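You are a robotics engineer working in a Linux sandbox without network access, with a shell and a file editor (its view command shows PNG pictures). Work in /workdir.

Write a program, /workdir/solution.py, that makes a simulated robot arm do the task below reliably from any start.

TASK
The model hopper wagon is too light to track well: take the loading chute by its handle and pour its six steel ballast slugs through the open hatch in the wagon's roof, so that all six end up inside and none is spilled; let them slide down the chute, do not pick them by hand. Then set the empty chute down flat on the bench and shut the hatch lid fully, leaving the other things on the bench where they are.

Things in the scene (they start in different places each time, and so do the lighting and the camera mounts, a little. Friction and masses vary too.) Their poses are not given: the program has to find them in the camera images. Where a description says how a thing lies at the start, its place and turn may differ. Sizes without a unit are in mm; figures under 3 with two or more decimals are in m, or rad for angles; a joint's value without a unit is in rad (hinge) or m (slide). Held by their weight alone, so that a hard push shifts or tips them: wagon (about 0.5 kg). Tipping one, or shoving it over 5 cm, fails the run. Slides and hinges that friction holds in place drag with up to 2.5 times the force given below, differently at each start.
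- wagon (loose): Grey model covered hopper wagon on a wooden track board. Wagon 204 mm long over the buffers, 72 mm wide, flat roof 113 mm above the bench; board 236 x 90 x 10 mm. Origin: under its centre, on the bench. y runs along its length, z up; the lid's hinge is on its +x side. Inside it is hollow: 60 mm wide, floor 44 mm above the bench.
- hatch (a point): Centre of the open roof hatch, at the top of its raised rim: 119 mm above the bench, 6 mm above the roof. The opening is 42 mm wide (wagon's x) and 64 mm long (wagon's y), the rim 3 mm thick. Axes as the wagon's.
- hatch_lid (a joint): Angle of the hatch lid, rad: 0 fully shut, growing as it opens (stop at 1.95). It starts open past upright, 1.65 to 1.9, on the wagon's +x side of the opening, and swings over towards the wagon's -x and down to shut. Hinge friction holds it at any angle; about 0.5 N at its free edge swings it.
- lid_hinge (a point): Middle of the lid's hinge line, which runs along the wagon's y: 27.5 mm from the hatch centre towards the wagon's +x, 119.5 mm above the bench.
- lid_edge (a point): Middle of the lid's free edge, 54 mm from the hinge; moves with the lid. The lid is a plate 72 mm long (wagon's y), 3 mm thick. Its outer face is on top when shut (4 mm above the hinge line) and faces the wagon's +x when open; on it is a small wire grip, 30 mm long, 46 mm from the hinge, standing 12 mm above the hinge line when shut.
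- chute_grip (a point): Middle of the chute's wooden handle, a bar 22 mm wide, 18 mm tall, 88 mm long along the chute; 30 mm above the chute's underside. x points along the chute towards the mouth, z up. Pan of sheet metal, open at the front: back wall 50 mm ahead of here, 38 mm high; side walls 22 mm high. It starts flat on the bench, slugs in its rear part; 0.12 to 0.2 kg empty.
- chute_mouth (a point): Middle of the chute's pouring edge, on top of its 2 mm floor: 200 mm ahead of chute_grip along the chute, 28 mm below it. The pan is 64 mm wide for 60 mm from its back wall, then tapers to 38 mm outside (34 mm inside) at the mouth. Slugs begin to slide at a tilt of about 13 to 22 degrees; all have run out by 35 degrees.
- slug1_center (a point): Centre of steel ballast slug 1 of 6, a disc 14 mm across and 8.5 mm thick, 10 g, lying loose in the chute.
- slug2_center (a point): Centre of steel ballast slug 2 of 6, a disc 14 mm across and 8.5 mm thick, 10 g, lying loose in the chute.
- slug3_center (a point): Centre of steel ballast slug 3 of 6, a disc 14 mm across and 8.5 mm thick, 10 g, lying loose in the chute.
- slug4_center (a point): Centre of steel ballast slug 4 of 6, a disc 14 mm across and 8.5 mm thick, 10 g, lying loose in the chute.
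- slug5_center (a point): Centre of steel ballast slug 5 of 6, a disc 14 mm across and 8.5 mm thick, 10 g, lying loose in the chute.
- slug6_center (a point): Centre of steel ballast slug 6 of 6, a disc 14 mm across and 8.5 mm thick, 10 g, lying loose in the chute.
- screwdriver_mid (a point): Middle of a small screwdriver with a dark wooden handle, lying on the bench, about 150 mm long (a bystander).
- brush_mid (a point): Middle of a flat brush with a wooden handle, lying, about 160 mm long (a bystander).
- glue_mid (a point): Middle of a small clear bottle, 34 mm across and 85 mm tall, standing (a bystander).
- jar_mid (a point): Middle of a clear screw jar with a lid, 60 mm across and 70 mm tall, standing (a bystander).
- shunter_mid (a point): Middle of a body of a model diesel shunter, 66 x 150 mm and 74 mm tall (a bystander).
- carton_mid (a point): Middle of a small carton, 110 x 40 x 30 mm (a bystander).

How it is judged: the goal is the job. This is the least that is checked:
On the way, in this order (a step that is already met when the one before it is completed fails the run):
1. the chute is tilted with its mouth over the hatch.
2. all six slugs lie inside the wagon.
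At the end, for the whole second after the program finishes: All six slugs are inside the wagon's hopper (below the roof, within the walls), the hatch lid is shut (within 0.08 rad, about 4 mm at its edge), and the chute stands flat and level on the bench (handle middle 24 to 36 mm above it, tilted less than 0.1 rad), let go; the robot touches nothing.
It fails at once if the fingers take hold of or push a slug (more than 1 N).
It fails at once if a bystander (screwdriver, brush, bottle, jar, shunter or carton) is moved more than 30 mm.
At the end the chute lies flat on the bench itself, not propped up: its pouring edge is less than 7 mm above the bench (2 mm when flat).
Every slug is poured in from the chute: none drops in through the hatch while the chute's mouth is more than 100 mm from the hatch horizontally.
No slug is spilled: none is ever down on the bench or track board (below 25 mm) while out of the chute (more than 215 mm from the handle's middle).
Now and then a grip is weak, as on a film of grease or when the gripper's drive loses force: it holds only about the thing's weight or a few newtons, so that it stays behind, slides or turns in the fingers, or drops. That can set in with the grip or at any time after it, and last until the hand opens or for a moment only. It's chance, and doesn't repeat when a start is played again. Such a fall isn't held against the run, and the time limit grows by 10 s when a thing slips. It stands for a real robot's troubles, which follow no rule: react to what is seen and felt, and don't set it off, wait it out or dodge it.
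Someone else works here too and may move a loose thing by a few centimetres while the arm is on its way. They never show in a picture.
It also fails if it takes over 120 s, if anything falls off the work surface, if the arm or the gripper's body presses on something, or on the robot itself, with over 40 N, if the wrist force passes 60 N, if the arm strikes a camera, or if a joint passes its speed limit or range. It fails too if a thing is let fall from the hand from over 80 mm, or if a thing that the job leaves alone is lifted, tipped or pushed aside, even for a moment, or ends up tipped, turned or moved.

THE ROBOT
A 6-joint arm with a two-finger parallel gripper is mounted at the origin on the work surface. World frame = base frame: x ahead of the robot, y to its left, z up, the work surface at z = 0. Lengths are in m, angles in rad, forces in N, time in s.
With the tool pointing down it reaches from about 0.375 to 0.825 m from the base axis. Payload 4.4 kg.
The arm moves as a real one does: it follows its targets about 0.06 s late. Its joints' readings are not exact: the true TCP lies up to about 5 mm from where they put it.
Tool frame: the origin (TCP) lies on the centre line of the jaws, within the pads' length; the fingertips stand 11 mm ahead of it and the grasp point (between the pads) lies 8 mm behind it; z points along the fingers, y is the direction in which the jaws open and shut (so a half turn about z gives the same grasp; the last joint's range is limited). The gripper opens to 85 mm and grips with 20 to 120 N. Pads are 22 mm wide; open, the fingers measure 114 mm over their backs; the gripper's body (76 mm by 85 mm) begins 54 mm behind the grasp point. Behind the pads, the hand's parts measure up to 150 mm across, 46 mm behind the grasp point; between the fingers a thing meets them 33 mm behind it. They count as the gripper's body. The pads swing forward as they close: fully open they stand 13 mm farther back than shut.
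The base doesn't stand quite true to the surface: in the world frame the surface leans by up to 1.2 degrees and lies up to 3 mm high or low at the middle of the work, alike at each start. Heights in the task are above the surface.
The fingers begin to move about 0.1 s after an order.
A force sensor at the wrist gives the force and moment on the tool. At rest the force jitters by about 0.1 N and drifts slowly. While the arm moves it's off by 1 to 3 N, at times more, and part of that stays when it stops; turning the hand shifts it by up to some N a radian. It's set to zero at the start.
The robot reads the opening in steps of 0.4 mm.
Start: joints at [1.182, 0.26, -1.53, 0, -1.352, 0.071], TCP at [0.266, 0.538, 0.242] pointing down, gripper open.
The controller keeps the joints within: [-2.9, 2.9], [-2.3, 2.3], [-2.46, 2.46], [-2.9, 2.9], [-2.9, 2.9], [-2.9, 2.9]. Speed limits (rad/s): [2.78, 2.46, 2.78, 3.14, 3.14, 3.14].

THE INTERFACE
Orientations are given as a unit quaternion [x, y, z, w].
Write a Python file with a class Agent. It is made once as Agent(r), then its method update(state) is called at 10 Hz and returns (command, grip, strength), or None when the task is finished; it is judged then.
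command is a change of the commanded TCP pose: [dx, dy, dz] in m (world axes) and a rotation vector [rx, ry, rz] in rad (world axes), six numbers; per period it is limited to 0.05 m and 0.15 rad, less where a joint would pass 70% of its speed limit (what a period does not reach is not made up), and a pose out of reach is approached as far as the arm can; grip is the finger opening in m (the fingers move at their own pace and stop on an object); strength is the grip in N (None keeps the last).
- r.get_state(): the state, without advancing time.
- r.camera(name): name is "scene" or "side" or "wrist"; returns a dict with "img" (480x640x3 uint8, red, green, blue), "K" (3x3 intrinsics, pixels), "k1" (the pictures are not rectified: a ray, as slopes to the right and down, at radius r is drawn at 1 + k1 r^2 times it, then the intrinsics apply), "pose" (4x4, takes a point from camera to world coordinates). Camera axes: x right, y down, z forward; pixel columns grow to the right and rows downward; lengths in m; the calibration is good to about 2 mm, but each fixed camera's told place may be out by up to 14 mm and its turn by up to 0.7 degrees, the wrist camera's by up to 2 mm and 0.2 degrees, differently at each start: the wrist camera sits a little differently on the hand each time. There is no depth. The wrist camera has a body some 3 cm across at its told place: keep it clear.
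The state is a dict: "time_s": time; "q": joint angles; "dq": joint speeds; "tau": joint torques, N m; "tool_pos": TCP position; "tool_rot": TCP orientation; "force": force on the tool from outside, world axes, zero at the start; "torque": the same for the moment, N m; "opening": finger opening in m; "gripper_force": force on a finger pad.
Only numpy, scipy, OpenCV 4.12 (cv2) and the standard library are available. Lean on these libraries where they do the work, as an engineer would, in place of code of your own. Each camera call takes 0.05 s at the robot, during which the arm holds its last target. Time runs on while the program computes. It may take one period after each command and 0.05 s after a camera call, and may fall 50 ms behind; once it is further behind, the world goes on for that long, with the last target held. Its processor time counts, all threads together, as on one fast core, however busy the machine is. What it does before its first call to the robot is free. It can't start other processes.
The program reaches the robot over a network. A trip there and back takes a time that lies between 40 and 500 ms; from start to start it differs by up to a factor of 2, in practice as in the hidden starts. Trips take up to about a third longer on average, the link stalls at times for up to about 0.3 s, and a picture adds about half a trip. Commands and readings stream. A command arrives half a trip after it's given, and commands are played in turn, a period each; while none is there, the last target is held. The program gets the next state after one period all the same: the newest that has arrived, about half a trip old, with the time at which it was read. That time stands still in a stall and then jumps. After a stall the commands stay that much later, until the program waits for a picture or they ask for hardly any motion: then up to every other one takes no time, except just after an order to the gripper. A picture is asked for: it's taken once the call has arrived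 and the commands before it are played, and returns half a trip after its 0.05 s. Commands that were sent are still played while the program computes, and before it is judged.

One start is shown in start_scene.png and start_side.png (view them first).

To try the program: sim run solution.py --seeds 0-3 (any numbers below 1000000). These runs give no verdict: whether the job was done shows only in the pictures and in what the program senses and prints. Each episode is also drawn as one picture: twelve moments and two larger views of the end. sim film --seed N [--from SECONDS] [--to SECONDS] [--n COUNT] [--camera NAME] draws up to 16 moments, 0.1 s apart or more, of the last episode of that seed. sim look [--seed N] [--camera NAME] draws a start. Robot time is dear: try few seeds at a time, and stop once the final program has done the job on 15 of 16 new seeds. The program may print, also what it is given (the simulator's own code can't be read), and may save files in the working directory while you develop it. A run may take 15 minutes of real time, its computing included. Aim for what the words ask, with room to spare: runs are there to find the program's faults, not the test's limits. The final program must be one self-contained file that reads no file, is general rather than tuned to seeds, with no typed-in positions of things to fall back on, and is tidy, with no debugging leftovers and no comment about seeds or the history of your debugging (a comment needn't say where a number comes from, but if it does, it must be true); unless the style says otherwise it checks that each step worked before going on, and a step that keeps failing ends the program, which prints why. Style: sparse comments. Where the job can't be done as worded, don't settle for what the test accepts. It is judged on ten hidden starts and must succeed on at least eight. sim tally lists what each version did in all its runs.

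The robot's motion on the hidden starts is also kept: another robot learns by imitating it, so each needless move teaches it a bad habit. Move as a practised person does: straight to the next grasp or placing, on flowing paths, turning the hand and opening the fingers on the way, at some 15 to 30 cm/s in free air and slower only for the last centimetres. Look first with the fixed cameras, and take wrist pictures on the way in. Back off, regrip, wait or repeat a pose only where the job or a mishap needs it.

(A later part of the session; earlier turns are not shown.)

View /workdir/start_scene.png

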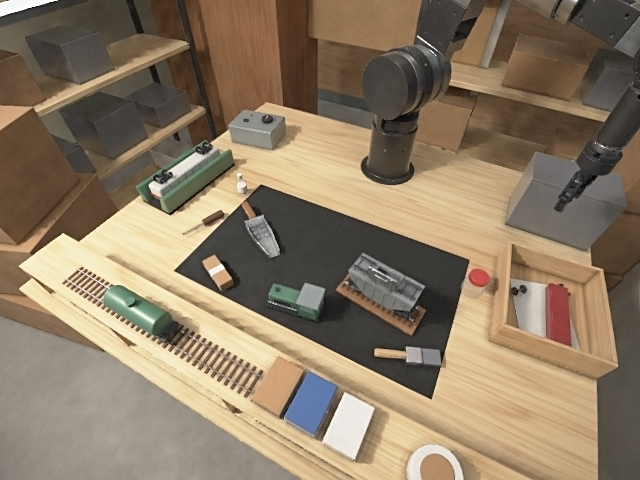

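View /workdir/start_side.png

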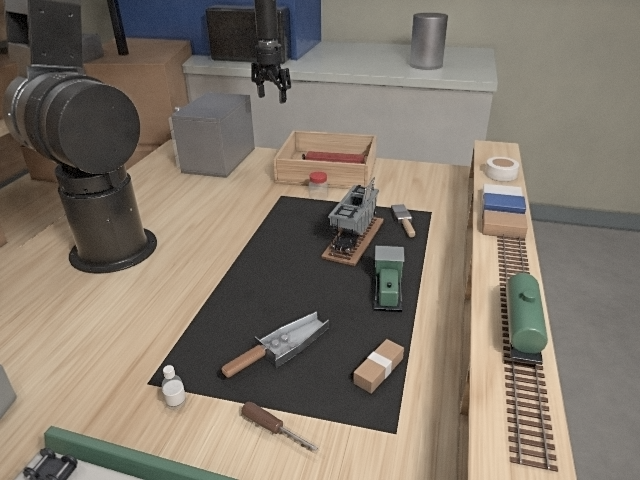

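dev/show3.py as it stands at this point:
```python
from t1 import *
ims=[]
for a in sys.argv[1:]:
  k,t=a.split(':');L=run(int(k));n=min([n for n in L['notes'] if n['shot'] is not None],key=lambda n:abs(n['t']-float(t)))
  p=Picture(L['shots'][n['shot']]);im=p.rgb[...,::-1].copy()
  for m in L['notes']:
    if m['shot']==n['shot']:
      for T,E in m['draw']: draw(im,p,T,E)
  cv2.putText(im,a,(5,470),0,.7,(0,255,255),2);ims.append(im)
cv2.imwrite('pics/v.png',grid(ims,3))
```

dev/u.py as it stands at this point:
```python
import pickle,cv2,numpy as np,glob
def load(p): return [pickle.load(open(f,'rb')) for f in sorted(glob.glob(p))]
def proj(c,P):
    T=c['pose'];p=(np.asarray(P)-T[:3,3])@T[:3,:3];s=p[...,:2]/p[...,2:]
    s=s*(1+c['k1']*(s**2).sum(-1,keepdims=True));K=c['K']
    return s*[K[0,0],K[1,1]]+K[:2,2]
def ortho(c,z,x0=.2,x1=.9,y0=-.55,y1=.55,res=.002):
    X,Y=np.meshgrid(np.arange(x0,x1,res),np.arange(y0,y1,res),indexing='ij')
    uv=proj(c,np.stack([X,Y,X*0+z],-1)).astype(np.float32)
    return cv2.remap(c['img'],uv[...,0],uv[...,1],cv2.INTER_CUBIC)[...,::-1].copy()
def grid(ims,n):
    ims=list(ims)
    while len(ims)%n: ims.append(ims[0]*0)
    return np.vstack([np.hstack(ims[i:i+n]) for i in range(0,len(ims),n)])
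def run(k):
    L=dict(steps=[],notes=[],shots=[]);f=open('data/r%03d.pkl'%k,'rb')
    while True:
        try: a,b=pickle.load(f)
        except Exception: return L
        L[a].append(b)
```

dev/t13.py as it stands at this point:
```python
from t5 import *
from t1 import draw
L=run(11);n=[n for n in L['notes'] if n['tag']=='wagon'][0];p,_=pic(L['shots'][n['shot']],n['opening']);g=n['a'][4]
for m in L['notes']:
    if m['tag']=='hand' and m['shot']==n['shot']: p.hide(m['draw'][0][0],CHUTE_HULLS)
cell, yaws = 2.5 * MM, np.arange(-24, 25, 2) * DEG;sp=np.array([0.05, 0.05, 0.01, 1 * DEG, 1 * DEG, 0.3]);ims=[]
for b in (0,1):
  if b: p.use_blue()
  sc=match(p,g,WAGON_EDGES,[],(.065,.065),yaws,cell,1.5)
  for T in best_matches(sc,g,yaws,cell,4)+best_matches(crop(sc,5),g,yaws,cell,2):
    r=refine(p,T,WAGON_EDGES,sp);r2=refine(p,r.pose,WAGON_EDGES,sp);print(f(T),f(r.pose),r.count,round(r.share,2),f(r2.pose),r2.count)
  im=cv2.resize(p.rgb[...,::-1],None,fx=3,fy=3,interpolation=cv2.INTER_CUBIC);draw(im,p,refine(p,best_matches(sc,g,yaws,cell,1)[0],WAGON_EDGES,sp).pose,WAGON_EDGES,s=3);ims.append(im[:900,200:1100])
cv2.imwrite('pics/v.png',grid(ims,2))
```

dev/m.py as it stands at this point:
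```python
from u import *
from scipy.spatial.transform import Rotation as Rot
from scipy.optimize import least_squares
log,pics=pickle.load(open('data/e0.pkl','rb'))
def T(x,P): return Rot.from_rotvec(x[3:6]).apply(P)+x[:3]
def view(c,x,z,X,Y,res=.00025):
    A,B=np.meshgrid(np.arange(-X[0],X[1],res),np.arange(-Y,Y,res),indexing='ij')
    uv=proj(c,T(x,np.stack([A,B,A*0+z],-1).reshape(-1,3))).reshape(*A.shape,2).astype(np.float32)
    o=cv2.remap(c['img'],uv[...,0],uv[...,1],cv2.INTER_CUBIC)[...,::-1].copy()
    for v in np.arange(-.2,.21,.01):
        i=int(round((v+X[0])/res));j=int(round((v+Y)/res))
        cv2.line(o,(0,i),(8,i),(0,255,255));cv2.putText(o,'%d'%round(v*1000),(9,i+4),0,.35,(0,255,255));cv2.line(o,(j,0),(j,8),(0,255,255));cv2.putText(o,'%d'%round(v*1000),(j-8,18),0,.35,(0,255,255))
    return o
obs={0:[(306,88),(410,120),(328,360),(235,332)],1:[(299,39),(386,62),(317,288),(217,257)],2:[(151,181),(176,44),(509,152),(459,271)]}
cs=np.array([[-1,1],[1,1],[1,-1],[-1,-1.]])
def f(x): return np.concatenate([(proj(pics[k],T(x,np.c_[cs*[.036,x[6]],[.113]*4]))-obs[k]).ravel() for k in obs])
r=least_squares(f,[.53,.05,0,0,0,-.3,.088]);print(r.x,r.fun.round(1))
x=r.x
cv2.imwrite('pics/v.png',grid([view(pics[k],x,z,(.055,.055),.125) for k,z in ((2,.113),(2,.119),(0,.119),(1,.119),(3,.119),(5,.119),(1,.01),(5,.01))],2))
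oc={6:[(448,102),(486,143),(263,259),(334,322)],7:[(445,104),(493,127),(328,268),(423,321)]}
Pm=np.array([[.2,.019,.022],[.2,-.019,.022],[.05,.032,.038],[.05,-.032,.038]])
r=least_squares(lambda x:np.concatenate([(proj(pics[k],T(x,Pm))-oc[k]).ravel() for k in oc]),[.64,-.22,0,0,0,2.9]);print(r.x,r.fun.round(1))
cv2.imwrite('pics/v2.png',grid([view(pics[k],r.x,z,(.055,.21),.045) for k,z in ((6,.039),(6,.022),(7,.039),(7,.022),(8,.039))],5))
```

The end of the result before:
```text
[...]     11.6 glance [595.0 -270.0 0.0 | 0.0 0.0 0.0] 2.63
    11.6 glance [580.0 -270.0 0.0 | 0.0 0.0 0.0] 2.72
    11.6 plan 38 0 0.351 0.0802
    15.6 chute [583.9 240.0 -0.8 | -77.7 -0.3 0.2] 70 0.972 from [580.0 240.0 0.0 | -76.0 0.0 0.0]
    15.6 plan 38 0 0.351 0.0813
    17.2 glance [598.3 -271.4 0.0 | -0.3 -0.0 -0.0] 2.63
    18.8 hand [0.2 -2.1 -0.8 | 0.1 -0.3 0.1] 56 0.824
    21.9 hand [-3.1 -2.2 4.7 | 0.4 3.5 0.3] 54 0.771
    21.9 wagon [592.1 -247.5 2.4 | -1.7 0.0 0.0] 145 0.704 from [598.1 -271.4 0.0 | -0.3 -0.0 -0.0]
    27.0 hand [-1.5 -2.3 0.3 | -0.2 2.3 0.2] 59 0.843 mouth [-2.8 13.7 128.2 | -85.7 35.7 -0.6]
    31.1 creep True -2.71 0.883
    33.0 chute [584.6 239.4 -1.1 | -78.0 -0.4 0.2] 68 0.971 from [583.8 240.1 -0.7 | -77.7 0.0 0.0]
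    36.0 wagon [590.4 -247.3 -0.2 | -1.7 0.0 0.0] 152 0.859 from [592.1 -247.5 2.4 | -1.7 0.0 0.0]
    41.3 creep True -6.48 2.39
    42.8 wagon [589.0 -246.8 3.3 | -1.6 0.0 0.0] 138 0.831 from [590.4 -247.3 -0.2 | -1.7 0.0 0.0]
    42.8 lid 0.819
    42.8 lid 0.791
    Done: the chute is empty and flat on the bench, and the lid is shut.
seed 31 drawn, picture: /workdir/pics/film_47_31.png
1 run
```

```bash
cd /workdir; cat dev/lg.py; python3 dev/lg.py 27 18 30; sim film --seed 30 --from 28 --to 29.5 --n 8 --camera side
```

```bash
cd /workdir; python3 dev/show3.py 27:18.8 27:23.8 28:21.9 28:27.0
```

View /workdir/pics/v.png

```text
from u import *
import sys
np.set_printoptions(precision=1,suppress=True,linewidth=220)
L=run(int(sys.argv[1]));a,b=map(float,sys.argv[2:4])
for st,p,o in L['steps']:
    if a<=st['time_s']<=b: print('%.2f'%st['time_s'],p[:3]*1000,st['tool_pos']*1000,'F',st['force'],'M',(st['torque']*100).round(0),'%.1f %.1f %.0f'%(o*1000,st['opening']*1000,st['gripper_force']))
18.03 [458.9 293.5 163.5] [475.7 232.9 171.8] F [ 2.1 -0.6 -1.8] M [93. 17. -6.] 0.0 20.3 107
18.12 [457.8 296.1 162.6] [470.8 249.3 171.1] F [ 2.4 -0.6 -2.1] M [93. 17. -5.] 0.0 20.3 107
18.12 [457.6 296.7 162.3] [470.8 249.3 171.1] F [ 2.4 -0.6 -2.1] M [93. 17. -5.] 0.0 20.3 107
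18.36 [458.1 296.9 162.3] [459.5 286.4 166.2] F [ 1.2  0.1 -1.7] M [101.  20. -12.] 0.0 20.3 107
19.10 [460.1 297.9 162.4] [458.1 297.3 163.2] F [ 2.  -1.2 -2. ] M [93. 13. -5.] 0.0 20.3 108
19.22 [464.7 300.2 162.6] [458.1 297.3 163.2] F [ 2.  -1.1 -1.9] M [89. 13. -4.] 0.0 20.3 108
19.27 [472.4 304.1 163. ] [458.1 297.3 163.2] F [ 2.  -1.2 -2. ] M [90. 11. -8.] 0.0 20.3 108
19.42 [482.7 309.3 163.4] [458.1 297.3 163.2] F [ 1.9 -1.2 -1.8] M [90. 14. -7.] 0.0 20.3 108
19.52 [494.5 315.3 164. ] [459.1 298.9 163.4] F [ 1.5 -1.2 -2. ] M [ 93.  17. -10.] 0.0 20.3 108
19.62 [506.6 321.4 164.6] [464.2 302.  164.6] F [ 1.4 -1.  -1.8] M [ 84.  18. -12.] 0.0 20.3 108
19.73 [518.1 326.7 165.2] [474.  306.7 164.5] F [ 1.5 -0.9 -2.4] M [91. 15. -7.] 0.0 20.3 108
19.80 [528.1 330.7 166. ] [483.2 310.6 164.8] F [ 2.1 -1.  -1.9] M [87. 12. -4.] 0.0 20.3 108
19.93 [536.1 333.  167.2] [499.2 317.8 165.4] F [ 1.9 -1.2 -1.4] M [85. 12. -4.] 0.0 20.3 108
20.02 [541.6 333.6 169.3] [510.4 323.1 165.5] F [ 1.6 -1.5 -1.1] M [83. 11. -5.] 0.0 20.3 108
20.12 [544.8 333.  172.2] [521.6 328.2 165.5] F [ 1.1 -0.6 -1.3] M [81. 10. -4.] 0.0 20.3 108
20.22 [546.4 331.7 175.9] [530.5 331.4 166. ] F [ 2.  -0.9  1.8] M [ -9.  11. -21.] 0.0 20.3 108
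20.30 [547.1 330.3 180. ] [535.1 332.4 165.6] F [-0.4 -0.7  8.6] M [-200.   26.  -65.] 0.0 20.3 108
20.42 [547.3 328.8 183.9] [540.8 332.6 164.3] F [ 1.8 -4.2  3.4] M [-78.  -3.  -9.] 0.0 20.3 109
20.51 [547.5 327.5 187.6] [545.7 334.  168. ] F [ 1.3 -2.8  3.5] M [-110.   -1.  -34.] 0.0 20.3 110
20.62 [547.7 326.2 191. ] [549.  334.2 175.8] F [ 1.8 -1.8  0.8] M [-30.   1. -18.] 0.0 20.3 110
20.72 [547.9 324.9 194.3] [548.7 332.  182.7] F [ 2.1 -1.3 -2. ] M [62.  8. -3.] 0.0 20.3 110
20.82 [548.  323.6 197.4] [548.  329.7 188.6] F [ 2.2 -1.5 -2.1] M [59. 11. -6.] 0.0 20.3 110
20.93 [548.2 322.2 200.6] [548.1 328.1 192.6] F [ 2.1 -1.  -2.3] M [58. 11. -3.] 0.0 20.3 110
21.02 [548.4 320.8 203.7] [548.2 326.7 194. ] F [ 2.3 -0.8 -2.2] M [57. 10. -5.] 0.0 20.3 110
21.11 [548.6 319.3 206.8] [548.1 325.3 194.7] F [ 2.2 -1.5  0.4] M [-5. -6. -5.] 0.0 20.3 110
21.22 [548.8 317.7 209.9] [548.  323.5 196.6] F [ 2.2 -1.9  1.3] M [-40. -20.   3.] 0.0 20.3 110
21.29 [549.1 316.1 212.9] [548.1 322.4 199.1] F [ 2.1 -3.3  0.5] M [-43.  -9. -10.] 0.0 20.3 110
21.40 [549.3 314.4 215.9] [548.4 321.1 203.4] F [ 1.7 -2.  -0.8] M [  7.   4. -11.] 0.0 20.3 110
21.52 [549.5 312.7 218.9] [548.8 319.7 208. ] F [ 2.1 -1.2 -2. ] M [34.  5. -5.] 0.0 20.3 112
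21.61 [549.8 310.9 221.8] [549.  318.2 211.1] F [ 1.8 -1.4 -1.3] M [28. 10. -8.] 0.0 20.3 116
21.73 [550.  309.1 224.7] [549.3 316.2 214.3] F [ 2.2 -1.  -1.2] M [25.  4. -3.] 0.0 20.3 121
21.81 [550.3 307.2 227.6] [549.4 314.7 216.5] F [ 2.1 -1.7 -1.5] M [22.  3. -2.] 0.0 20.3 122
21.92 [550.6 305.2 230.4] [549.6 312.8 219.5] F [ 2.1 -1.6 -1.6] M [25.  5. -6.] 0.0 20.3 122
21.99 [550.8 303.2 233.2] [549.8 311.5 221.7] F [ 2.2 -1.4 -1.4] M [28.  6. -7.] 0.0 20.3 122
22.12 [551.1 301.1 236. ] [550.2 309.  225.8] F [ 1.7 -1.1 -1.5] M [28.  7. -5.] 0.0 20.3 122
22.21 [551.4 299.  238.7] [550.4 307.5 228.3] F [ 2.1 -1.3 -1.5] M [25.  5. -6.] 0.0 20.3 122
22.32 [551.7 296.9 241.3] [550.7 305.3 231.4] F [ 2.  -1.1 -1.6] M [25.  7. -5.] 0.0 20.3 122
22.42 [552.  294.7 244. ] [551.  303.3 234.1] F [ 2.  -1.4 -1.7] M [23.  4. -6.] 0.0 20.3 122
22.49 [552.3 292.4 246.5] [551.2 301.7 236.1] F [ 1.9 -1.1 -1.7] M [23.  4. -6.] 0.0 20.3 122
22.61 [552.6 290.2 249. ] [551.5 299.3 239.3] F [ 1.9 -1.4 -2.1] M [20.  6. -6.] 0.0 20.3 122
22.68 [552.9 288.2 251.1] [551.8 297.7 241.3] F [ 2.  -0.8 -1.8] M [16.  6. -6.] 0.0 20.3 122
22.82 [553.1 286.8 252.7] [552.2 294.7 244.8] F [ 1.9 -1.5 -1.6] M [13.  4. -6.] 0.0 20.3 122
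22.92 [553.2 285.9 253.6] [552.5 292.4 247.4] F [ 1.3 -1.4 -1.5] M [12.  3. -4.] 0.0 20.3 122
22.98 [553.3 285.5 254. ] [552.7 290.9 249.1] F [ 1.8 -1.1 -1.9] M [10.  5. -5.] 0.0 20.3 122
23.12 [553.3 285.4 254.1] [553.2 288.1 252.2] F [ 1.9 -1.2 -1.7] M [ 8.  4. -4.] 0.0 20.3 122
23.23 [553.3 285.4 254.1] [553.4 286.5 254.1] F [ 1.8 -1.4 -1.4] M [ 6.  5. -6.] 0.0 20.3 122
23.31 [553.3 285.4 254.1] [553.5 285.8 254.9] F [ 2.  -1.8 -1.4] M [ 8.  5. -6.] 0.0 20.3 122
23.41 [553.2 285.7 253.9] [553.5 285.6 254.9] F [ 2.3 -1.7 -1.7] M [ 7.  3. -6.] 0.0 20.3 122
23.88 [553.1 286.8 253.2] [553.4 285.8 254.8] F [ 1.8 -1.4 -1.8] M [ 8.  2. -6.] 0.0 20.3 122
23.98 [552.8 289.3 251.4] [553.4 285.8 254.8] F [ 2.1 -1.4 -1.7] M [ 6.  2. -6.] 0.0 20.3 122
24.07 [552.3 293.3 248.7] [553.4 285.8 254.8] F [ 2.1 -1.5 -1.6] M [ 8.  3. -5.] 0.0 20.3 122
24.17 [551.7 298.4 245.1] [553.4 285.9 254.8] F [ 1.9 -1.7 -1.9] M [ 8.  5. -5.] 0.0 20.3 122
24.29 [551.  303.9 241.3] [554.1 284.9 254.3] F [ 2.1 -2.  -1.5] M [ 7. -2. -4.] 0.0 20.3 122
24.39 [550.3 309.2 237.6] [552.2 287.3 252.3] F [ 2.  -1.5 -1.6] M [ 8.  6. -5.] 0.0 20.3 122
24.48 [549.6 314.  234.2] [551.6 291.7 250. ] F [ 2.8 -1.4 -1.5] M [18.  6. -7.] 0.0 20.3 122
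24.60 [548.9 318.5 231.1] [550.5 299.4 244.8] F [ 2.  -0.9 -1.4] M [28.  7. -5.] 0.0 20.3 122
24.64 [548.4 322.2 228.5] [550.1 302.2 242.6] F [ 1.8 -1.5 -0.9] M [31.  5. -5.] 0.0 20.3 122
24.74 [548.  324.9 226.6] [549.  307.5 237.1] F [ 1.9 -1.6 -1.6] M [39.  8. -7.] 0.0 20.3 122
24.89 [547.7 326.5 225.5] [547.9 314.9 231. ] F [ 2.3 -1.1 -1. ] M [49.  8. -5.] 0.0 20.3 122
24.99 [547.6 327.1 225. ] [547.4 319.4 227.4] F [ 2.4 -1.4 -1.6] M [55.  8. -5.] 0.0 20.3 122
25.09 [547.6 327.3 224.9] [546.9 323.1 223.7] F [ 1.5 -0.9 -1.8] M [60.  8. -7.] 0.0 20.3 122
25.20 [547.6 327.3 225.3] [546.6 325.5 221.1] F [ 2.1 -0.9 -1.9] M [62. 10. -8.] 0.0 20.3 122
25.67 [547.6 327.3 227.4] [547.7 326.7 224.6] F [ 2.1 -1.1 -1.4] M [62. 11. -4.] 0.0 20.3 122
25.76 [547.6 326.7 231.6] [547.7 326.6 224.7] F [ 1.9 -1.  -1.3] M [64. 10. -6.] 0.0 20.3 122
25.84 [547.8 324.1 237.4] [547.6 326.8 225.3] F [ 1.9 -1.2 -1.8] M [64. 11. -4.] 0.0 20.3 122
25.95 [548.2 318.2 243.2] [547.8 327.1 229.2] F [ 1.7 -1.6 -1.8] M [61. 11. -6.] 0.0 20.3 122
26.06 [548.8 308.1 247.5] [548.2 327.3 235.8] F [ 1.3 -1.9 -1.3] M [62.  9. -6.] 0.0 20.3 122
26.17 [549.5 294.2 249.5] [548.6 326.3 241.2] F [ 1.7 -0.7 -0.6] M [67. 10. -4.] 0.0 20.3 122
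26.25 [550.2 277.8 250. ] [548.8 326.3 239.9] F [ 2.   0.2 -2. ] M [86. 11. -4.] 0.0 20.3 122
26.35 [550.7 260.3 250. ] [548.9 320.  241.1] F [ 1.  -2.  -1.1] M [ 70.  15. -11.] 0.0 20.3 122
26.46 [550.9 242.  250. ] [551.  312.  244.8] F [ 3.3 -0.1 -0.1] M [78.  4.  1.] 0.0 20.3 122
26.56 [550.7 223.  250. ] [548.  298.3 245.6] F [ 1.7 -0.  -0.9] M [76. 16. -9.] 0.0 20.3 122
26.66 [550.1 203.4 250. ] [547.8 281.6 245.8] F [ 2.1 -0.7 -1.5] M [78. 16. -6.] 0.0 20.3 122
26.77 [549.  183.3 250. ] [548.4 261.5 248.7] F [ 2.5 -0.5 -0.3] M [76. 13. -6.] 0.0 20.3 122
26.87 [547.4 162.7 250. ] [549.1 243.1 251.1] F [ 2.4 -1.3 -0.9] M [75. 16. -5.] 0.0 20.3 122
26.95 [545.1 141.6 250. ] [549.3 227.4 251.7] F [ 1.5  0.1 -1.4] M [75. 16. -4.] 0.0 20.3 122
27.05 [542.1 120.1 250. ] [548.9 207.9 251.4] F [ 1.   0.6 -1.7] M [75. 19. -4.] 0.0 20.3 122
27.13 [538.4  98.3 250. ] [548.1 191.1 251. ] F [ 1.3 -0.6 -1.7] M [76. 17. -6.] 0.0 20.3 122
27.26 [533.9  76.5 250. ] [546.3 165.2 250.8] F [ 2.1 -0.1 -1.1] M [76. 20. -5.] 0.0 20.3 122
27.36 [528.7  54.9 250. ] [544.2 144.1 251. ] F [ 2.4 -0.2 -0.7] M [75. 18. -5.] 0.0 20.3 122
27.47 [522.7  33.7 250. ] [541.1 120.8 251.1] F [ 2.1 -1.  -0.8] M [74. 21. -5.] 0.0 20.3 122
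27.56 [516.1  13.1 250. ] [537.8 100.8 251.3] F [ 2.1 -1.2 -1. ] M [73. 22. -5.] 0.0 20.3 122
27.66 [509.   -6.4 249.6] [533.4  78.9 251.4] F [ 1.4 -1.1 -1.3] M [74. 23. -7.] 0.0 20.3 122
27.77 [502.1 -23.9 247.1] [527.8  55.3 251.5] F [ 1.6 -0.7 -1.8] M [74. 25. -5.] 0.0 20.3 122
27.85 [496.2 -38.  240.3] [522.9  37.5 251.6] F [ 2.6 -0.7 -2.2] M [70. 23. -4.] 0.0 20.3 122
27.91 [492.  -47.5 227.2] [519.2  25.3 251.7] F [ 2.3 -1.3 -1.1] M [71. 27. -4.] 0.0 20.3 122
28.06 [489.7 -52.8 207.8] [509.   -4.5 251.5] F [ 1.8 -0.8 -1.1] M [69. 26. -6.] 0.0 20.3 122
28.12 [488.8 -54.7 183.9] [504.4 -16.4 250.7] F [ 2.2 -0.7 -0.7] M [67. 28. -8.] 0.0 20.3 122
28.24 [488.6 -55.1 158.2] [497.7 -33.8 245.9] F [ 1.4 -1.6  0.2] M [63. 28. -8.] 0.0 20.3 122
28.36 [488.6 -55.1 133. ] [493.4 -45.3 233.4] F [ 0.8 -1.1  0.5] M [ 60.  26. -10.] 0.0 20.3 122
28.45 [488.6 -55.1 109.4] [492.  -49.9 217.9] F [ 1.7 -1.4  0.9] M [ 64.  29. -10.] 0.0 20.3 122
28.55 [488.6 -55.1  88.5] [491.9 -51.7 195.7] F [ 1.7 -0.8 -0.5] M [65. 28. -7.] 0.0 20.3 122
28.66 [488.6 -55.1  70.9] [491.9 -52.  166.8] F [ 1.7 -0.4 -1.9] M [70. 29. -6.] 0.0 20.3 122
28.75 [488.6 -55.1  57.2] [491.5 -52.1 141.5] F [ 2.1 -0.6 -2.4] M [74. 28. -5.] 0.0 20.3 122
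28.84 [488.6 -55.1  47.3] [490.9 -52.5 117.9] F [ 1.9 -1.  -2.2] M [73. 30. -7.] 0.0 20.3 122
28.93 [488.6 -55.1  40.4] [490.5 -52.8  97.2] F [ 1.9 -0.6 -1.7] M [74. 31. -5.] 0.0 20.3 122
29.06 [488.6 -55.1  35.7] [490.3 -53.1  74.3] F [ 2.2 -0.6  0.8] M [47. 19. -6.] 0.0 27.4 0
29.12 [488.6 -55.1  32.5] [490.2 -53.2  64.6] F [ 1.7 -0.7 -0.2] M [47. 20. -5.] 0.0 37.1 0
29.26 [488.6 -55.1  30.5] [490.1 -53.1  49.3] F [ 1.9 -0.4 -0.2] M [47. 16. -6.] 0.0 43.0 0
29.35 [488.6 -55.1  29.4] [490.  -53.6  42.6] F [ 2.5 -0.2  0.2] M [44. 11. -1.] 0.0 29.3 0
picture: /workdir/pics/part_2_30.png
```

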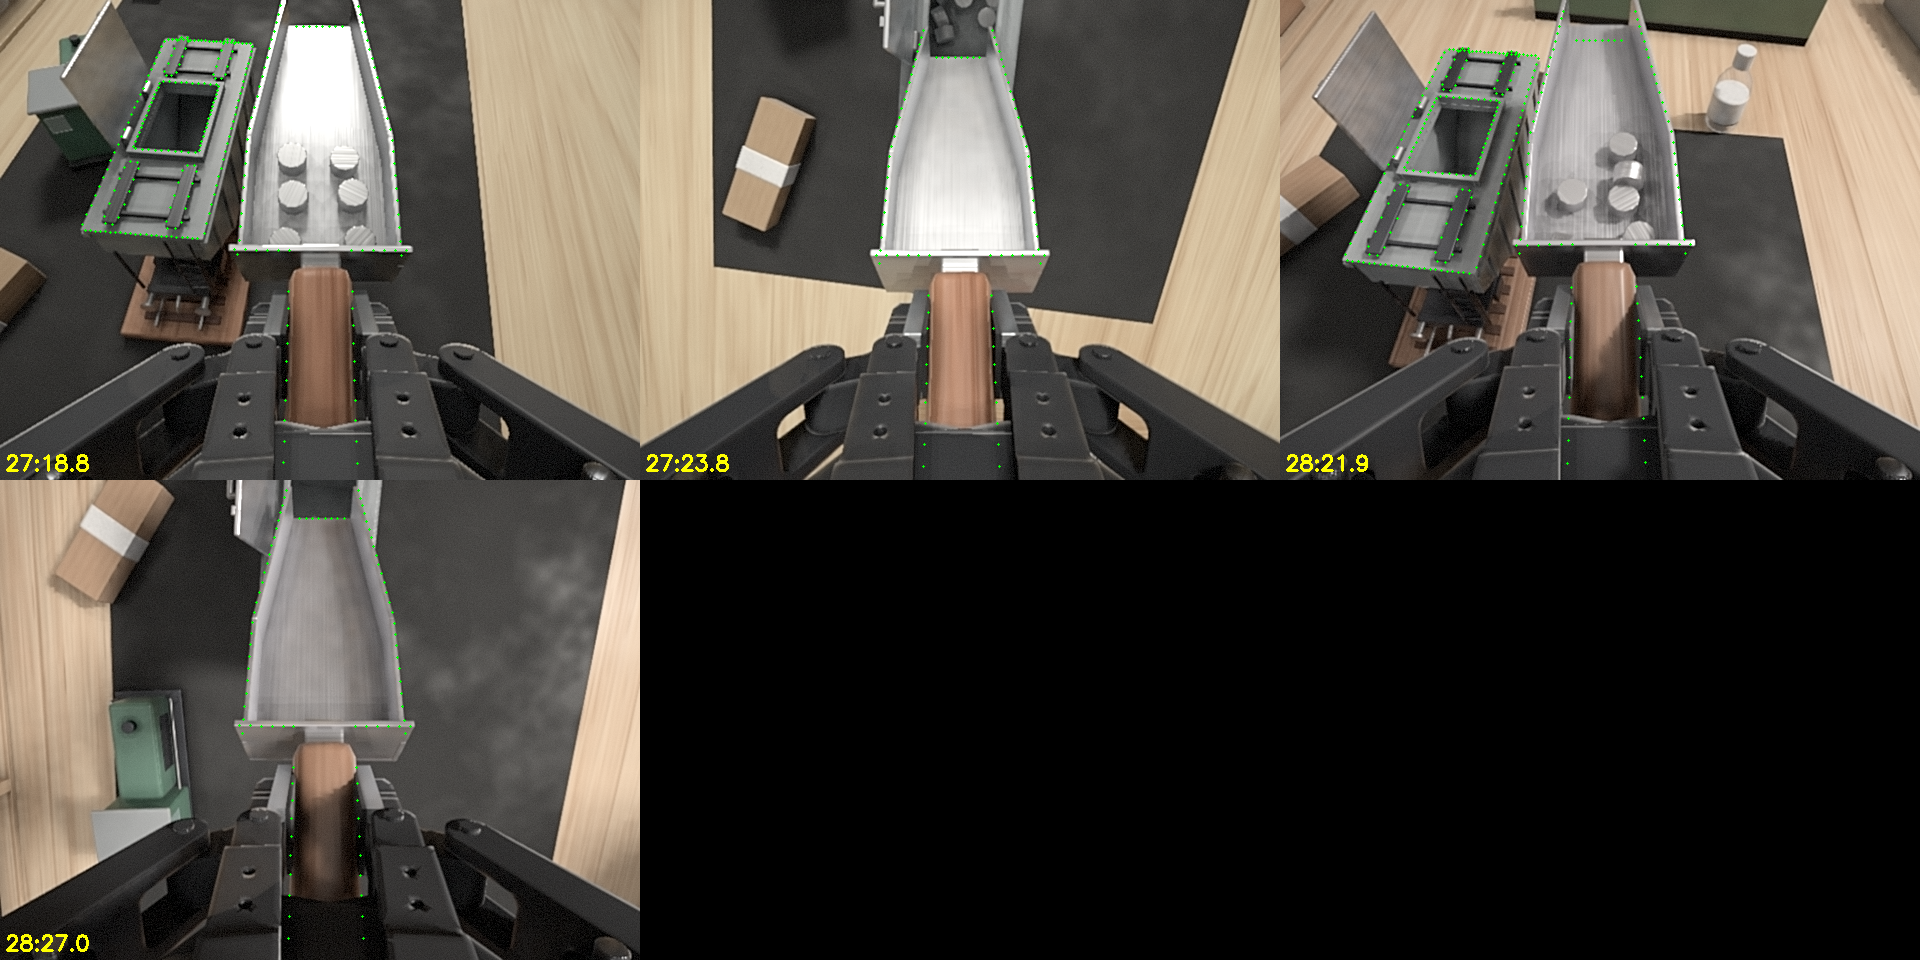

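```bash
cd /workdir; grep -rh "upsets" /tmp/bash_jobs.*/*/stdout | sed 's/.*upsets/upsets/' | sort | uniq | head -30
cat > dev/t13.py <<'E'
from u import *
import sys,lib
from lib import *
np.set_printoptions(precision=1,suppress=True,linewidth=220)
import matplotlib;matplotlib.use('Agg');import matplotlib.pyplot as P
logs=list(map(int,sys.argv[1:]));fig,ax=P.subplots(len(logs),2,figsize=(14,2.1*len(logs)),squeeze=False)
for a,k in zip(ax,logs):
    L=run(k);N=L['notes']
    pn=[n for n in N if n['tag']=='hand' and 'mouth' in [x for x in n['a'] if isinstance(x,str)]][0]
    held,W=pn['held'],pn['wagon'];t1=pn['t'];t0=max(n['t'] for n in N if n['tag']=='wagon' and n['t']<t1)
    R=[]
    for st,p,o in L['steps']:
        if t0<=st['time_s']<=t1:
            T=frame(st['tool_pos']);T[:3,:3]=Rotation.from_quat(st['tool_rot']).as_matrix()
            R.append([st['time_s']-t0,*apply(np.linalg.inv(W)@T@held,MOUTH)*1e3,*apply(np.linalg.inv(W)@tool_frames(p)[0]@held,MOUTH)*1e3,st['force'][2],st['gripper_force']])
    R=np.array(R);a[0].plot(R[:,0],R[:,3]-119,'b',R[:,0],R[:,6]-119,'b:',R[:,0],R[:,1],'r',R[:,0],abs(R[:,2]),'g');a[0].set_ylim(-10,35);a[0].grid();a[0].set_ylabel(k)
    a[1].plot(R[:,0],R[:,7],R[:,0],R[:,8]-R[0,8]);a[1].grid()
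P.tight_layout();P.savefig('pics/v2.png',dpi=80)
E
python3 dev/t13.py 27 28 19 20 21 22 23 24 25 26
```

View /workdir/pics/part_2_30.png

```text
Traceback (most recent call last):
  File "/workdir/dev/t13.py", line 5, in <module>
    import matplotlib;matplotlib.use('Agg');import matplotlib.pyplot as P
    ^^^^^^^^^^^^^^^^^
ModuleNotFoundError: No module named 'matplotlib'
```

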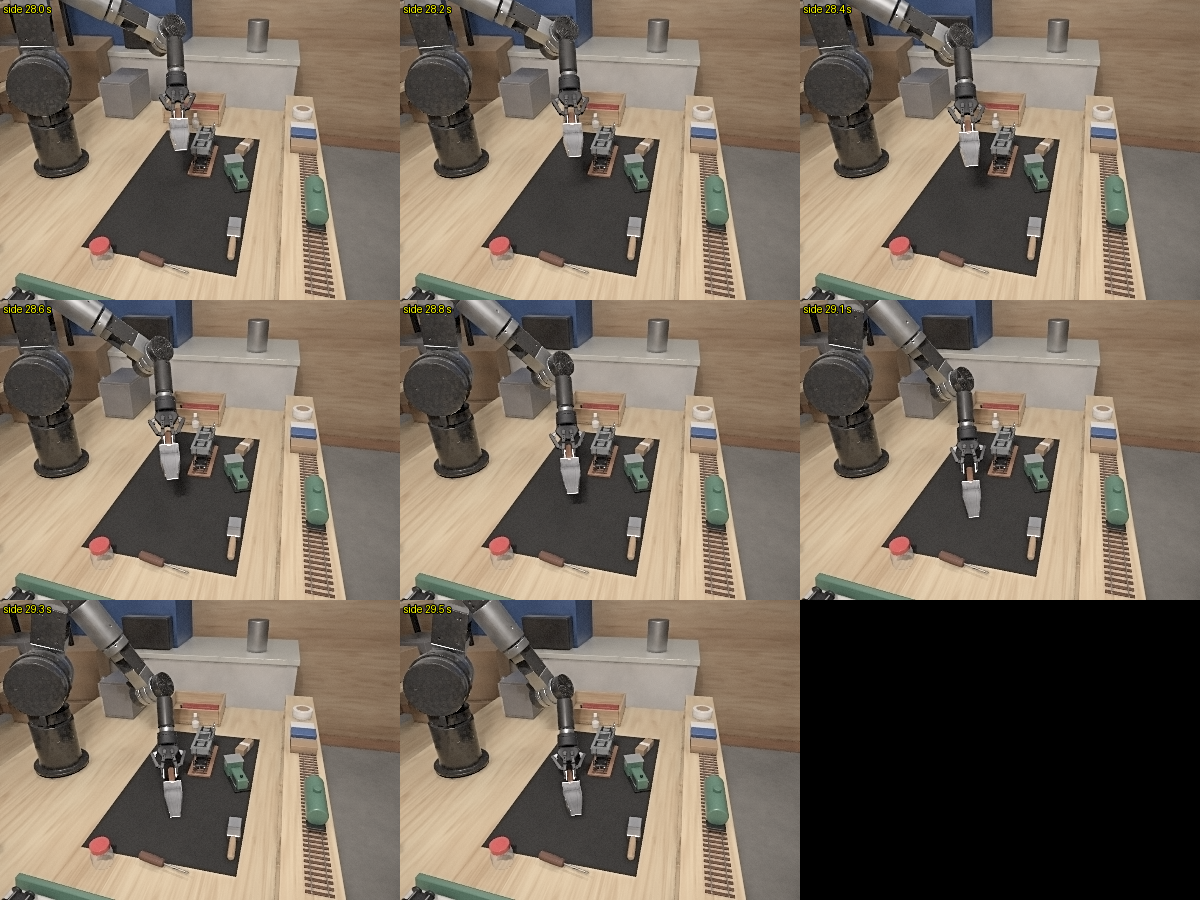

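```bash
cd /workdir; cat > dev/t13.py <<'E'
from u import *
import sys,lib
from lib import *
np.set_printoptions(precision=0,suppress=True,linewidth=250)
for k in map(int,sys.argv[1:]):
    L=run(k);N=L['notes']
    pn=[n for n in N if n['tag']=='hand' and 'mouth' in [x for x in n['a'] if isinstance(x,str)]][0]
    held,W=pn['held'],pn['wagon'];t1=pn['t'];t0=max(n['t'] for n in N if n['tag']=='wagon' and n['t']<t1)
    R=[]
    for st,p,o in L['steps']:
        if t0<=st['time_s']<=t1:
            T=frame(st['tool_pos']);T[:3,:3]=Rotation.from_quat(st['tool_rot']).as_matrix()
            R.append([st['time_s']-t0,*apply(np.linalg.inv(W)@T@held,MOUTH)*1e3,*apply(np.linalg.inv(W)@tool_frames(p)[0]@held,MOUTH)*1e3,st['force'][2],st['gripper_force'],dip(T@held)/DEG])
    R=np.array(R)[5:40];f=lambda v:' '.join('%3.0f'%x for x in v)
    print(k,'cmdz',f(R[:,6]-119));print('   z   ',f(R[:,3]-119));print('   x   ',f(R[:,1]));print('   y   ',f(abs(R[:,2])));print('   tilt',f(R[:,9]));print('   Fz  ',f(R[:,7]-R[0,7]));print('   G   ',f(R[:,8]))
E
python3 dev/t13.py 27 28 19 20 21 22 23 24 25 26; sim --help; sim tally --help
```

```text
27 cmdz  31  27  23  20  17  15  13  11  11  10  10  10  10  10  10  10  10  10  10  10  10  10  10  10  10  10  10  10  10  10  10  10  10  10  10
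   z     47  43  40  35  31  27  23  20  13  11  12  13  14  14  12  10   9   9  10  11  11  11  11  10  10  11  11  11  11  11  11  11  11  11  11
   x    -86 -75 -66 -50 -38 -27 -18 -13  -7  -2   1   1  -0  -0  -0  -1  -1  -1  -1  -1  -1  -1  -1  -1  -1  -1  -1  -1  -1  -1  -1  -1  -1  -1  -1
   y     17  13   9   3   3   8  11  12  13  15  17  17  16  16  16  15  15  15  15  15  15  15  15  15  15  15  15  15  15  15  15  15  15  15  15
   tilt  -9  -7  -6  -4  -3  -2  -0   1   2   4   7   8  10  12  13  14  15  15  17  18  19  20  21  23  23  25  26  27  28  29  30  31  33  34  34
   Fz     0  -1  -0   0   1   1   4  10   5   5   3  -0  -0  -0  -0   2   3   2   1  -0   1   1   0   0   0   0   0   0   0   0  -0   0   0   0  -0
   G    108 108 108 108 108 108 108 108 109 110 110 110 110 110 110 110 110 110 110 112 116 121 122 122 122 122 122 122 122 122 122 122 122 122 122
28 cmdz  28  26  24  22  19  17  14  13  11  11  10  10  10  10  10  10  10  10  10  10  10  10  10  10  10  10  10  10  10  10  10  10  10  10  10
   z     35  34  31  28  27  25  23  20  17  14  12  10  10  11  10  10  10  10  10  10  10  10  10  10  11  11  11  11  11  10  10  11  11  11  11
   x    -73 -66 -56 -48 -43 -31 -20 -14  -6  -6  -7  -5  -5  -4  -3  -2  -2  -2  -1  -0   0   1   1   0  -0  -0  -1  -1  -0  -1  -1  -1  -1  -1  -1
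   y     41  36  28  21  15   5   4  10  16  16  14  13  13  13  14  14  15  15  15  15  15  16  16  15  15  15  15  15  15  15  15  15  15  15  15
   tilt  -5  -4  -3  -3  -2  -1  -1   0   2   3   4   7   8  10  11  13  14  15  16  17  18  19  21  22  23  24  25  26  27  28  29  30  31  32  33
   Fz     0   1   1   0   0  -0  -0   0  -0   0  -0   0  -0   1   1   0  -0   0  -0   0   0   0   1  -0  -1   0   1  -1   0   1   1   1   1   0  -0
   G    107 107 108 108 108 107 108 107 108 107 107 107 107 107 107 107 107 107 107 107 107 107 107 107 107 114 116 121 124 124 125 125 125 125 125
19 cmdz  22  18  15  13  12  11  10  10  10  10  10  10  10  10  10  10  10  10  10  10  10  10  10  10  10  10  10  10  10  10  10  10  10  10  10
   z     39  37  34  30  26  20  18  14  10   6   5   6   6   7   8   9  10  11  11  11  12  13  14  13  11  11  10  11  11  11  11  11  11  11  11
   x    -59 -51 -39 -29 -22 -15 -10  -5  -3  -1  -0  -0   1  -1  -1  -1  -0  -0   0  -1  -0   0   1   0  -1  -1  -1  -1  -1  -1  -1  -1  -1  -1  -1
   y      4   1   3   7   9  12  13  14  14  15  15  15  15  15  15  15  15  15  15  16  15  15  15  15  15  15  15  15  15  15  15  15  15  15  15
   tilt  -8  -7  -5  -3  -2   0   2   4   6   8   9  10  12  13  14  15  16  17  18  19  20  21  22  24  25  25  26  28  29  30  31  32  33  35  35
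   Fz     0  -1  -0   0   0  -0  -0   0   0   0  -0   0  -0   0   1   0   0   0   0  -0   1   1   1   1   1   1   0   1   1   1   0   1   1   1   1
   G    108 108 108 108 108 108 108 108 108 108 108 108 108 108 108 108 108 108 108 108 108 108 111 118 118 118 118 118 118 118 118 118 118 118 118
20 cmdz  32  29  25  22  18  16  14  12  11  10  10  10  10  10  10  10  10  10  10  10  10  10  10  10  10  10  10  10  10  10  10  10  10  10  10
   z     46  43  40  34  31  26  24  21  16  12  13  14  15  14  13  11  10   9  10  11  11  11  11  10  11  11  11  11  11  11  11  11  11  11  11
   x    -80 -72 -61 -48 -39 -29 -20 -12  -6  -4   1   2   1   0  -0  -1  -1  -1  -1  -1  -1  -1  -1  -1  -1  -1  -0   0   1   1   0  -0  -0  -1  -1
   y     36  28  20  11   6   2   8  12  14  15  17  17  16  15  15  15  15  15  15  15  15  15  15  15  15  15  15  15  16  16  15  15  15  15  15
   tilt  -8  -7  -6  -4  -3  -2  -1   1   2   4   6   8  10  11  12  13  14  15  16  18  19  20  21  22  23  24  25  26  28  29  30  31  32  33  34
   Fz     0   1   1   1   0  -0   0   1   1  -1   1   2   1   1   1   1   1   1   1   1   1   1   1   1   1   2   1   1   2   1   1   1   1   1   1
   G    108 108 108 108 108 108 108 108 108 108 108 108 108 108 108 108 108 108 108 108 108 108 108 110 112 112 112 112 112 112 112 112 112 112 112
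21 cmdz  33  29  25  21  18  15  13  12  11  10  10  10  10  10  10  10  10  10  10  10  10  10  10  10  10  10  10  10  10  10  10  10  10  10  10
   z     48  46  43  43  38  33  30  26  20  16  12   9   7   7   8   8   8   9  10  10  11  11  11  11  11  11  11  11  11  11  11  12  13  14  14
   x    -91 -85 -71 -65 -60 -46 -33 -24 -13  -8  -5  -4  -4  -3  -3  -2  -2  -2  -1  -0   0   1   1   0   0  -0  -1  -1  -1  -1  -1  -1   0   0   0
   y     24  21  14  13   9   2   4   8  12  14  14  14  14  14  14  14  14  14  15  15  15  15  15  14  14  14  14  14  14  14  14  14  14  14  14
   tilt  -9  -8  -7  -6  -5  -4  -2  -1   1   2   4   5   7   9  10  12  13  14  15  16  17  18  20  21  22  23  24  25  25  26  28  28  30  31  32
   Fz     0  -0  -1   0  -1   1  -1   0  -1  -0  -1  -1  -1  -0  -0  -1  -1  -1  -1  -1  -1  -1  -2  -1  -1  -1  -1  -1  -1  -1  -1  -1  -1  -1  -1
   G    108 108 108 108 108 107 107 107 107 107 107 107 107 107 107 107 107 107 107 107 107 107 107 107 107 107 107 107 107 107 107 110 111 111 111
22 cmdz  34  31  27  24  20  17  15  13  12  11  10  10  10  10  10  10  10  10  10  10  10  10  10  10  10  10  10  10  10  10  10  10  10  10  10
   z     50  48  46  42  38  32  29  26  23  19  15  14  13  13  14  14  13  12  10  10  10  11  11  11  11  10  11  11  11  11  11  11  11  11  11
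   x    -88 -84 -75 -65 -56 -44 -34 -25 -16 -10  -4   1   1  -0  -0   0  -0  -0  -1  -1  -1  -1  -1  -1  -1  -1  -1  -1  -1  -1  -1  -1  -1  -0   0
   y     53  48  40  32  25  14   5   2   9  13  15  17  15  15  14  15  15  15  14  14  15  15  15  14  14  14  14  14  14  14  14  14  15  14  14
   tilt  -9  -8  -7  -6  -5  -4  -3  -1  -0   1   3   5   6   8  10  11  12  13  14  15  16  18  19  20  21  22  23  23  24  26  27  28  30  31  31
   Fz     0  -0  -0  -0   0  -0  -0   0  -0   0   1   0   1  -0   0   1   1   0   0   0   0   1   1   1   1   0   1   1   1   2   1   1   2   1   1
   G    108 108 108 108 108 108 108 108 108 108 108 108 108 108 108 108 108 108 108 108 108 108 108 108 108 108 108 108 108 115 116 116 116 116 116
23 cmdz  34  30  26  22  18  16  14  12  11  10  10  10  10  10  10  10  10  10  10  10  10  10  10  10  10  10  10  10  10  10  10  10  10  10  10
   z     53  53  52  47  43  38  33  29  25  20  15  12  11  15  17  16  12  10  10  10  10  11  11  11  11  10  11  11  11  10  10   9   9   8   8
   x    -97 -96 -90 -80 -68 -55 -43 -32 -22 -12  -6  -5  -2   3   3   2  -0  -1  -1  -1  -1  -1  -1  -1  -1  -1  -1  -1  -1  -1  -1  -0  -0  -2  -3
   y     24  23  21  16  11   5   0   5   9  12  14  14  14  15  15  15  14  15  15  15  15  15  15  14  14  14  14  14  14  15  15  15  15  14  14
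   tilt  -9  -9  -9  -7  -6  -5  -3  -2  -1   1   3   4   5   8  10  11  12  13  14  16  17  17  19  20  21  22  23  24  25  26  27  29  30  31  32
   Fz     0  -0   1  -0   0  -0   0   1   0  -0  -0  -1   0   0  -0   0  -0  -0  -1  -1  -0  -0  -0  -1  -0  -1  -1  -0   0  -1   0   1   1   0   0
   G    108 108 108 108 108 108 108 108 107 107 107 107 107 107 107 107 107 107 107 107 107 107 107 107 107 107 107 108 108 108 108 118 119 119 119
24 cmdz  33  30  26  23  19  17  14  13  11  11  10  10  10  10  10  10  10  10  10  10  10  10  10  10  10  10  10  10  10  10  10  10  10  10  10
   z     47  46  43  40  35  31  27  23  19  16  13  13  14  14  14  13  11  10   9  10  11  11  11  11  11  10  10  11  11  11  11  10  11  11  11
   x    -87 -81 -74 -67 -53 -42 -30 -20 -12  -7  -4   2   2   0  -0  -0  -1  -1  -1  -1  -1  -1  -1  -1  -1  -1  -0   1   2   1   0  -0  -1  -1  -1
   y     38  33  28  24  15   6   2   8  12  14  14  15  15  14  14  14  15  15  15  14  15  15  14  14  16  15  14  14  15  15  14  14  14  14  14
   tilt  -8  -8  -7  -6  -5  -3  -2  -1   1   2   4   6   8  10  11  12  13  14  15  16  18  19  20  20  21  22  23  25  26  27  28  29  30  31  32
   Fz     0  -0   1   1  -0   1   1   0  -0  -0  -1   0   0   0  -1   0  -0  -0  -0   0  -0   0   0  -0  -0   0   0  -0   0  -0   0   1   1   0   1
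   G    108 108 108 108 108 108 108 108 108 108 108 108 108 108 108 108 108 108 108 108 108 108 108 108 108 108 108 108 108 108 108 115 115 114 114
25 cmdz  31  28  24  21  18  15  13  12  11  10  10  10  10  10  10  10  10  10  10  10  10  10  10  10  10  10  10  10  10  10  10  10  10  10  10
   z     44  42  39  34  30  26  21  16  12  10  11  13  15  15  14  12  10   9  10  11  11  11  11  10  10  11  11  11  11  11  11  11  11  11  11
   x    -87 -77 -67 -53 -42 -30 -18 -11  -4  -2  -1   0   0   1   0  -0  -1  -1  -1  -1  -1  -1  -1  -1  -1  -1  -1  -1  -1  -1  -1  -1  -1  -1  -1
   y     13  10   6   1   3   8  12  14  17  17  16  16  17  17  16  16  15  15  15  15  15  15  15  15  15  15  15  15  15  15  15  15  15  15  15
   tilt  -8  -7  -6  -4  -3  -2  -0   1   3   4   6   8  10  11  13  13  14  15  17  18  19  20  21  22  23  24  25  27  28  29  30  31  32  33  34
   Fz     0  -0  -0   1   0   1   1  -1   1   0   0   0   0   1   1   0   0   0   1  -0   1   1   1   0   0   0   1   1   1   1   1   1   1   1   1
   G    108 108 108 108 108 108 108 108 108 108 108 108 108 108 108 108 108 108 108 108 108 108 108 108 108 108 115 114 114 115 115 115 115 115 115
26 cmdz  31  27  23  20  17  15  13  11  11  10  10  10  10  10  10  10  10  10  10  10  10  10  10  10  10  10  10  10  10  10  10  10  10  10  10
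   z     47  46  43  41  37  28  26  22  15  13  14  14  14  14  13  12  10   9   9  11  11  11  11  10  10  11  11  11  11  11  11  11  11  11  11
   x    -85 -81 -69 -63 -52 -32 -26 -18  -8  -2   0   1  -0  -0  -0  -1  -1  -1  -1  -1  -1  -1  -1  -1  -1  -1  -1  -1  -1  -1  -1  -1  -1  -1  -1
   y     25  23  16  12   7   4   6  10  13  17  18  17  16  16  16  15  15  15  15  15  15  15  15  15  15  15  15  15  15  15  15  15  15  15  15
   tilt  -8  -8  -6  -6  -5  -2  -2  -0   2   4   5   7   9  11  12  13  14  15  16  17  18  19  21  22  23  24  25  26  27  28  29  30  31  33  34
   Fz     0   1   0   1   0   0   1   1  -1  -0  -0  -1  -1  -1  -1  -1  -1  -1  -1  -1  -2  -1  -2  -1  -2  -2  -1  -1  -2  -1  -2  -2  -2  -2  -2
   G    107 107 107 107 107 107 107 107 107 107 107 107 107 107 107 107 107 107 107 107 107 107 107 107 107 107 112 112 113 113 113 113 113 113 113
usage: sim [-h] {run,look,film,tally} ...

positional arguments:
  {run,look,film,tally}

options:
  -h, --help            show this help message and exit
usage: sim tally [-h] [program]

positional arguments:
  program

options:
  -h, --help  show this help message and exit
```

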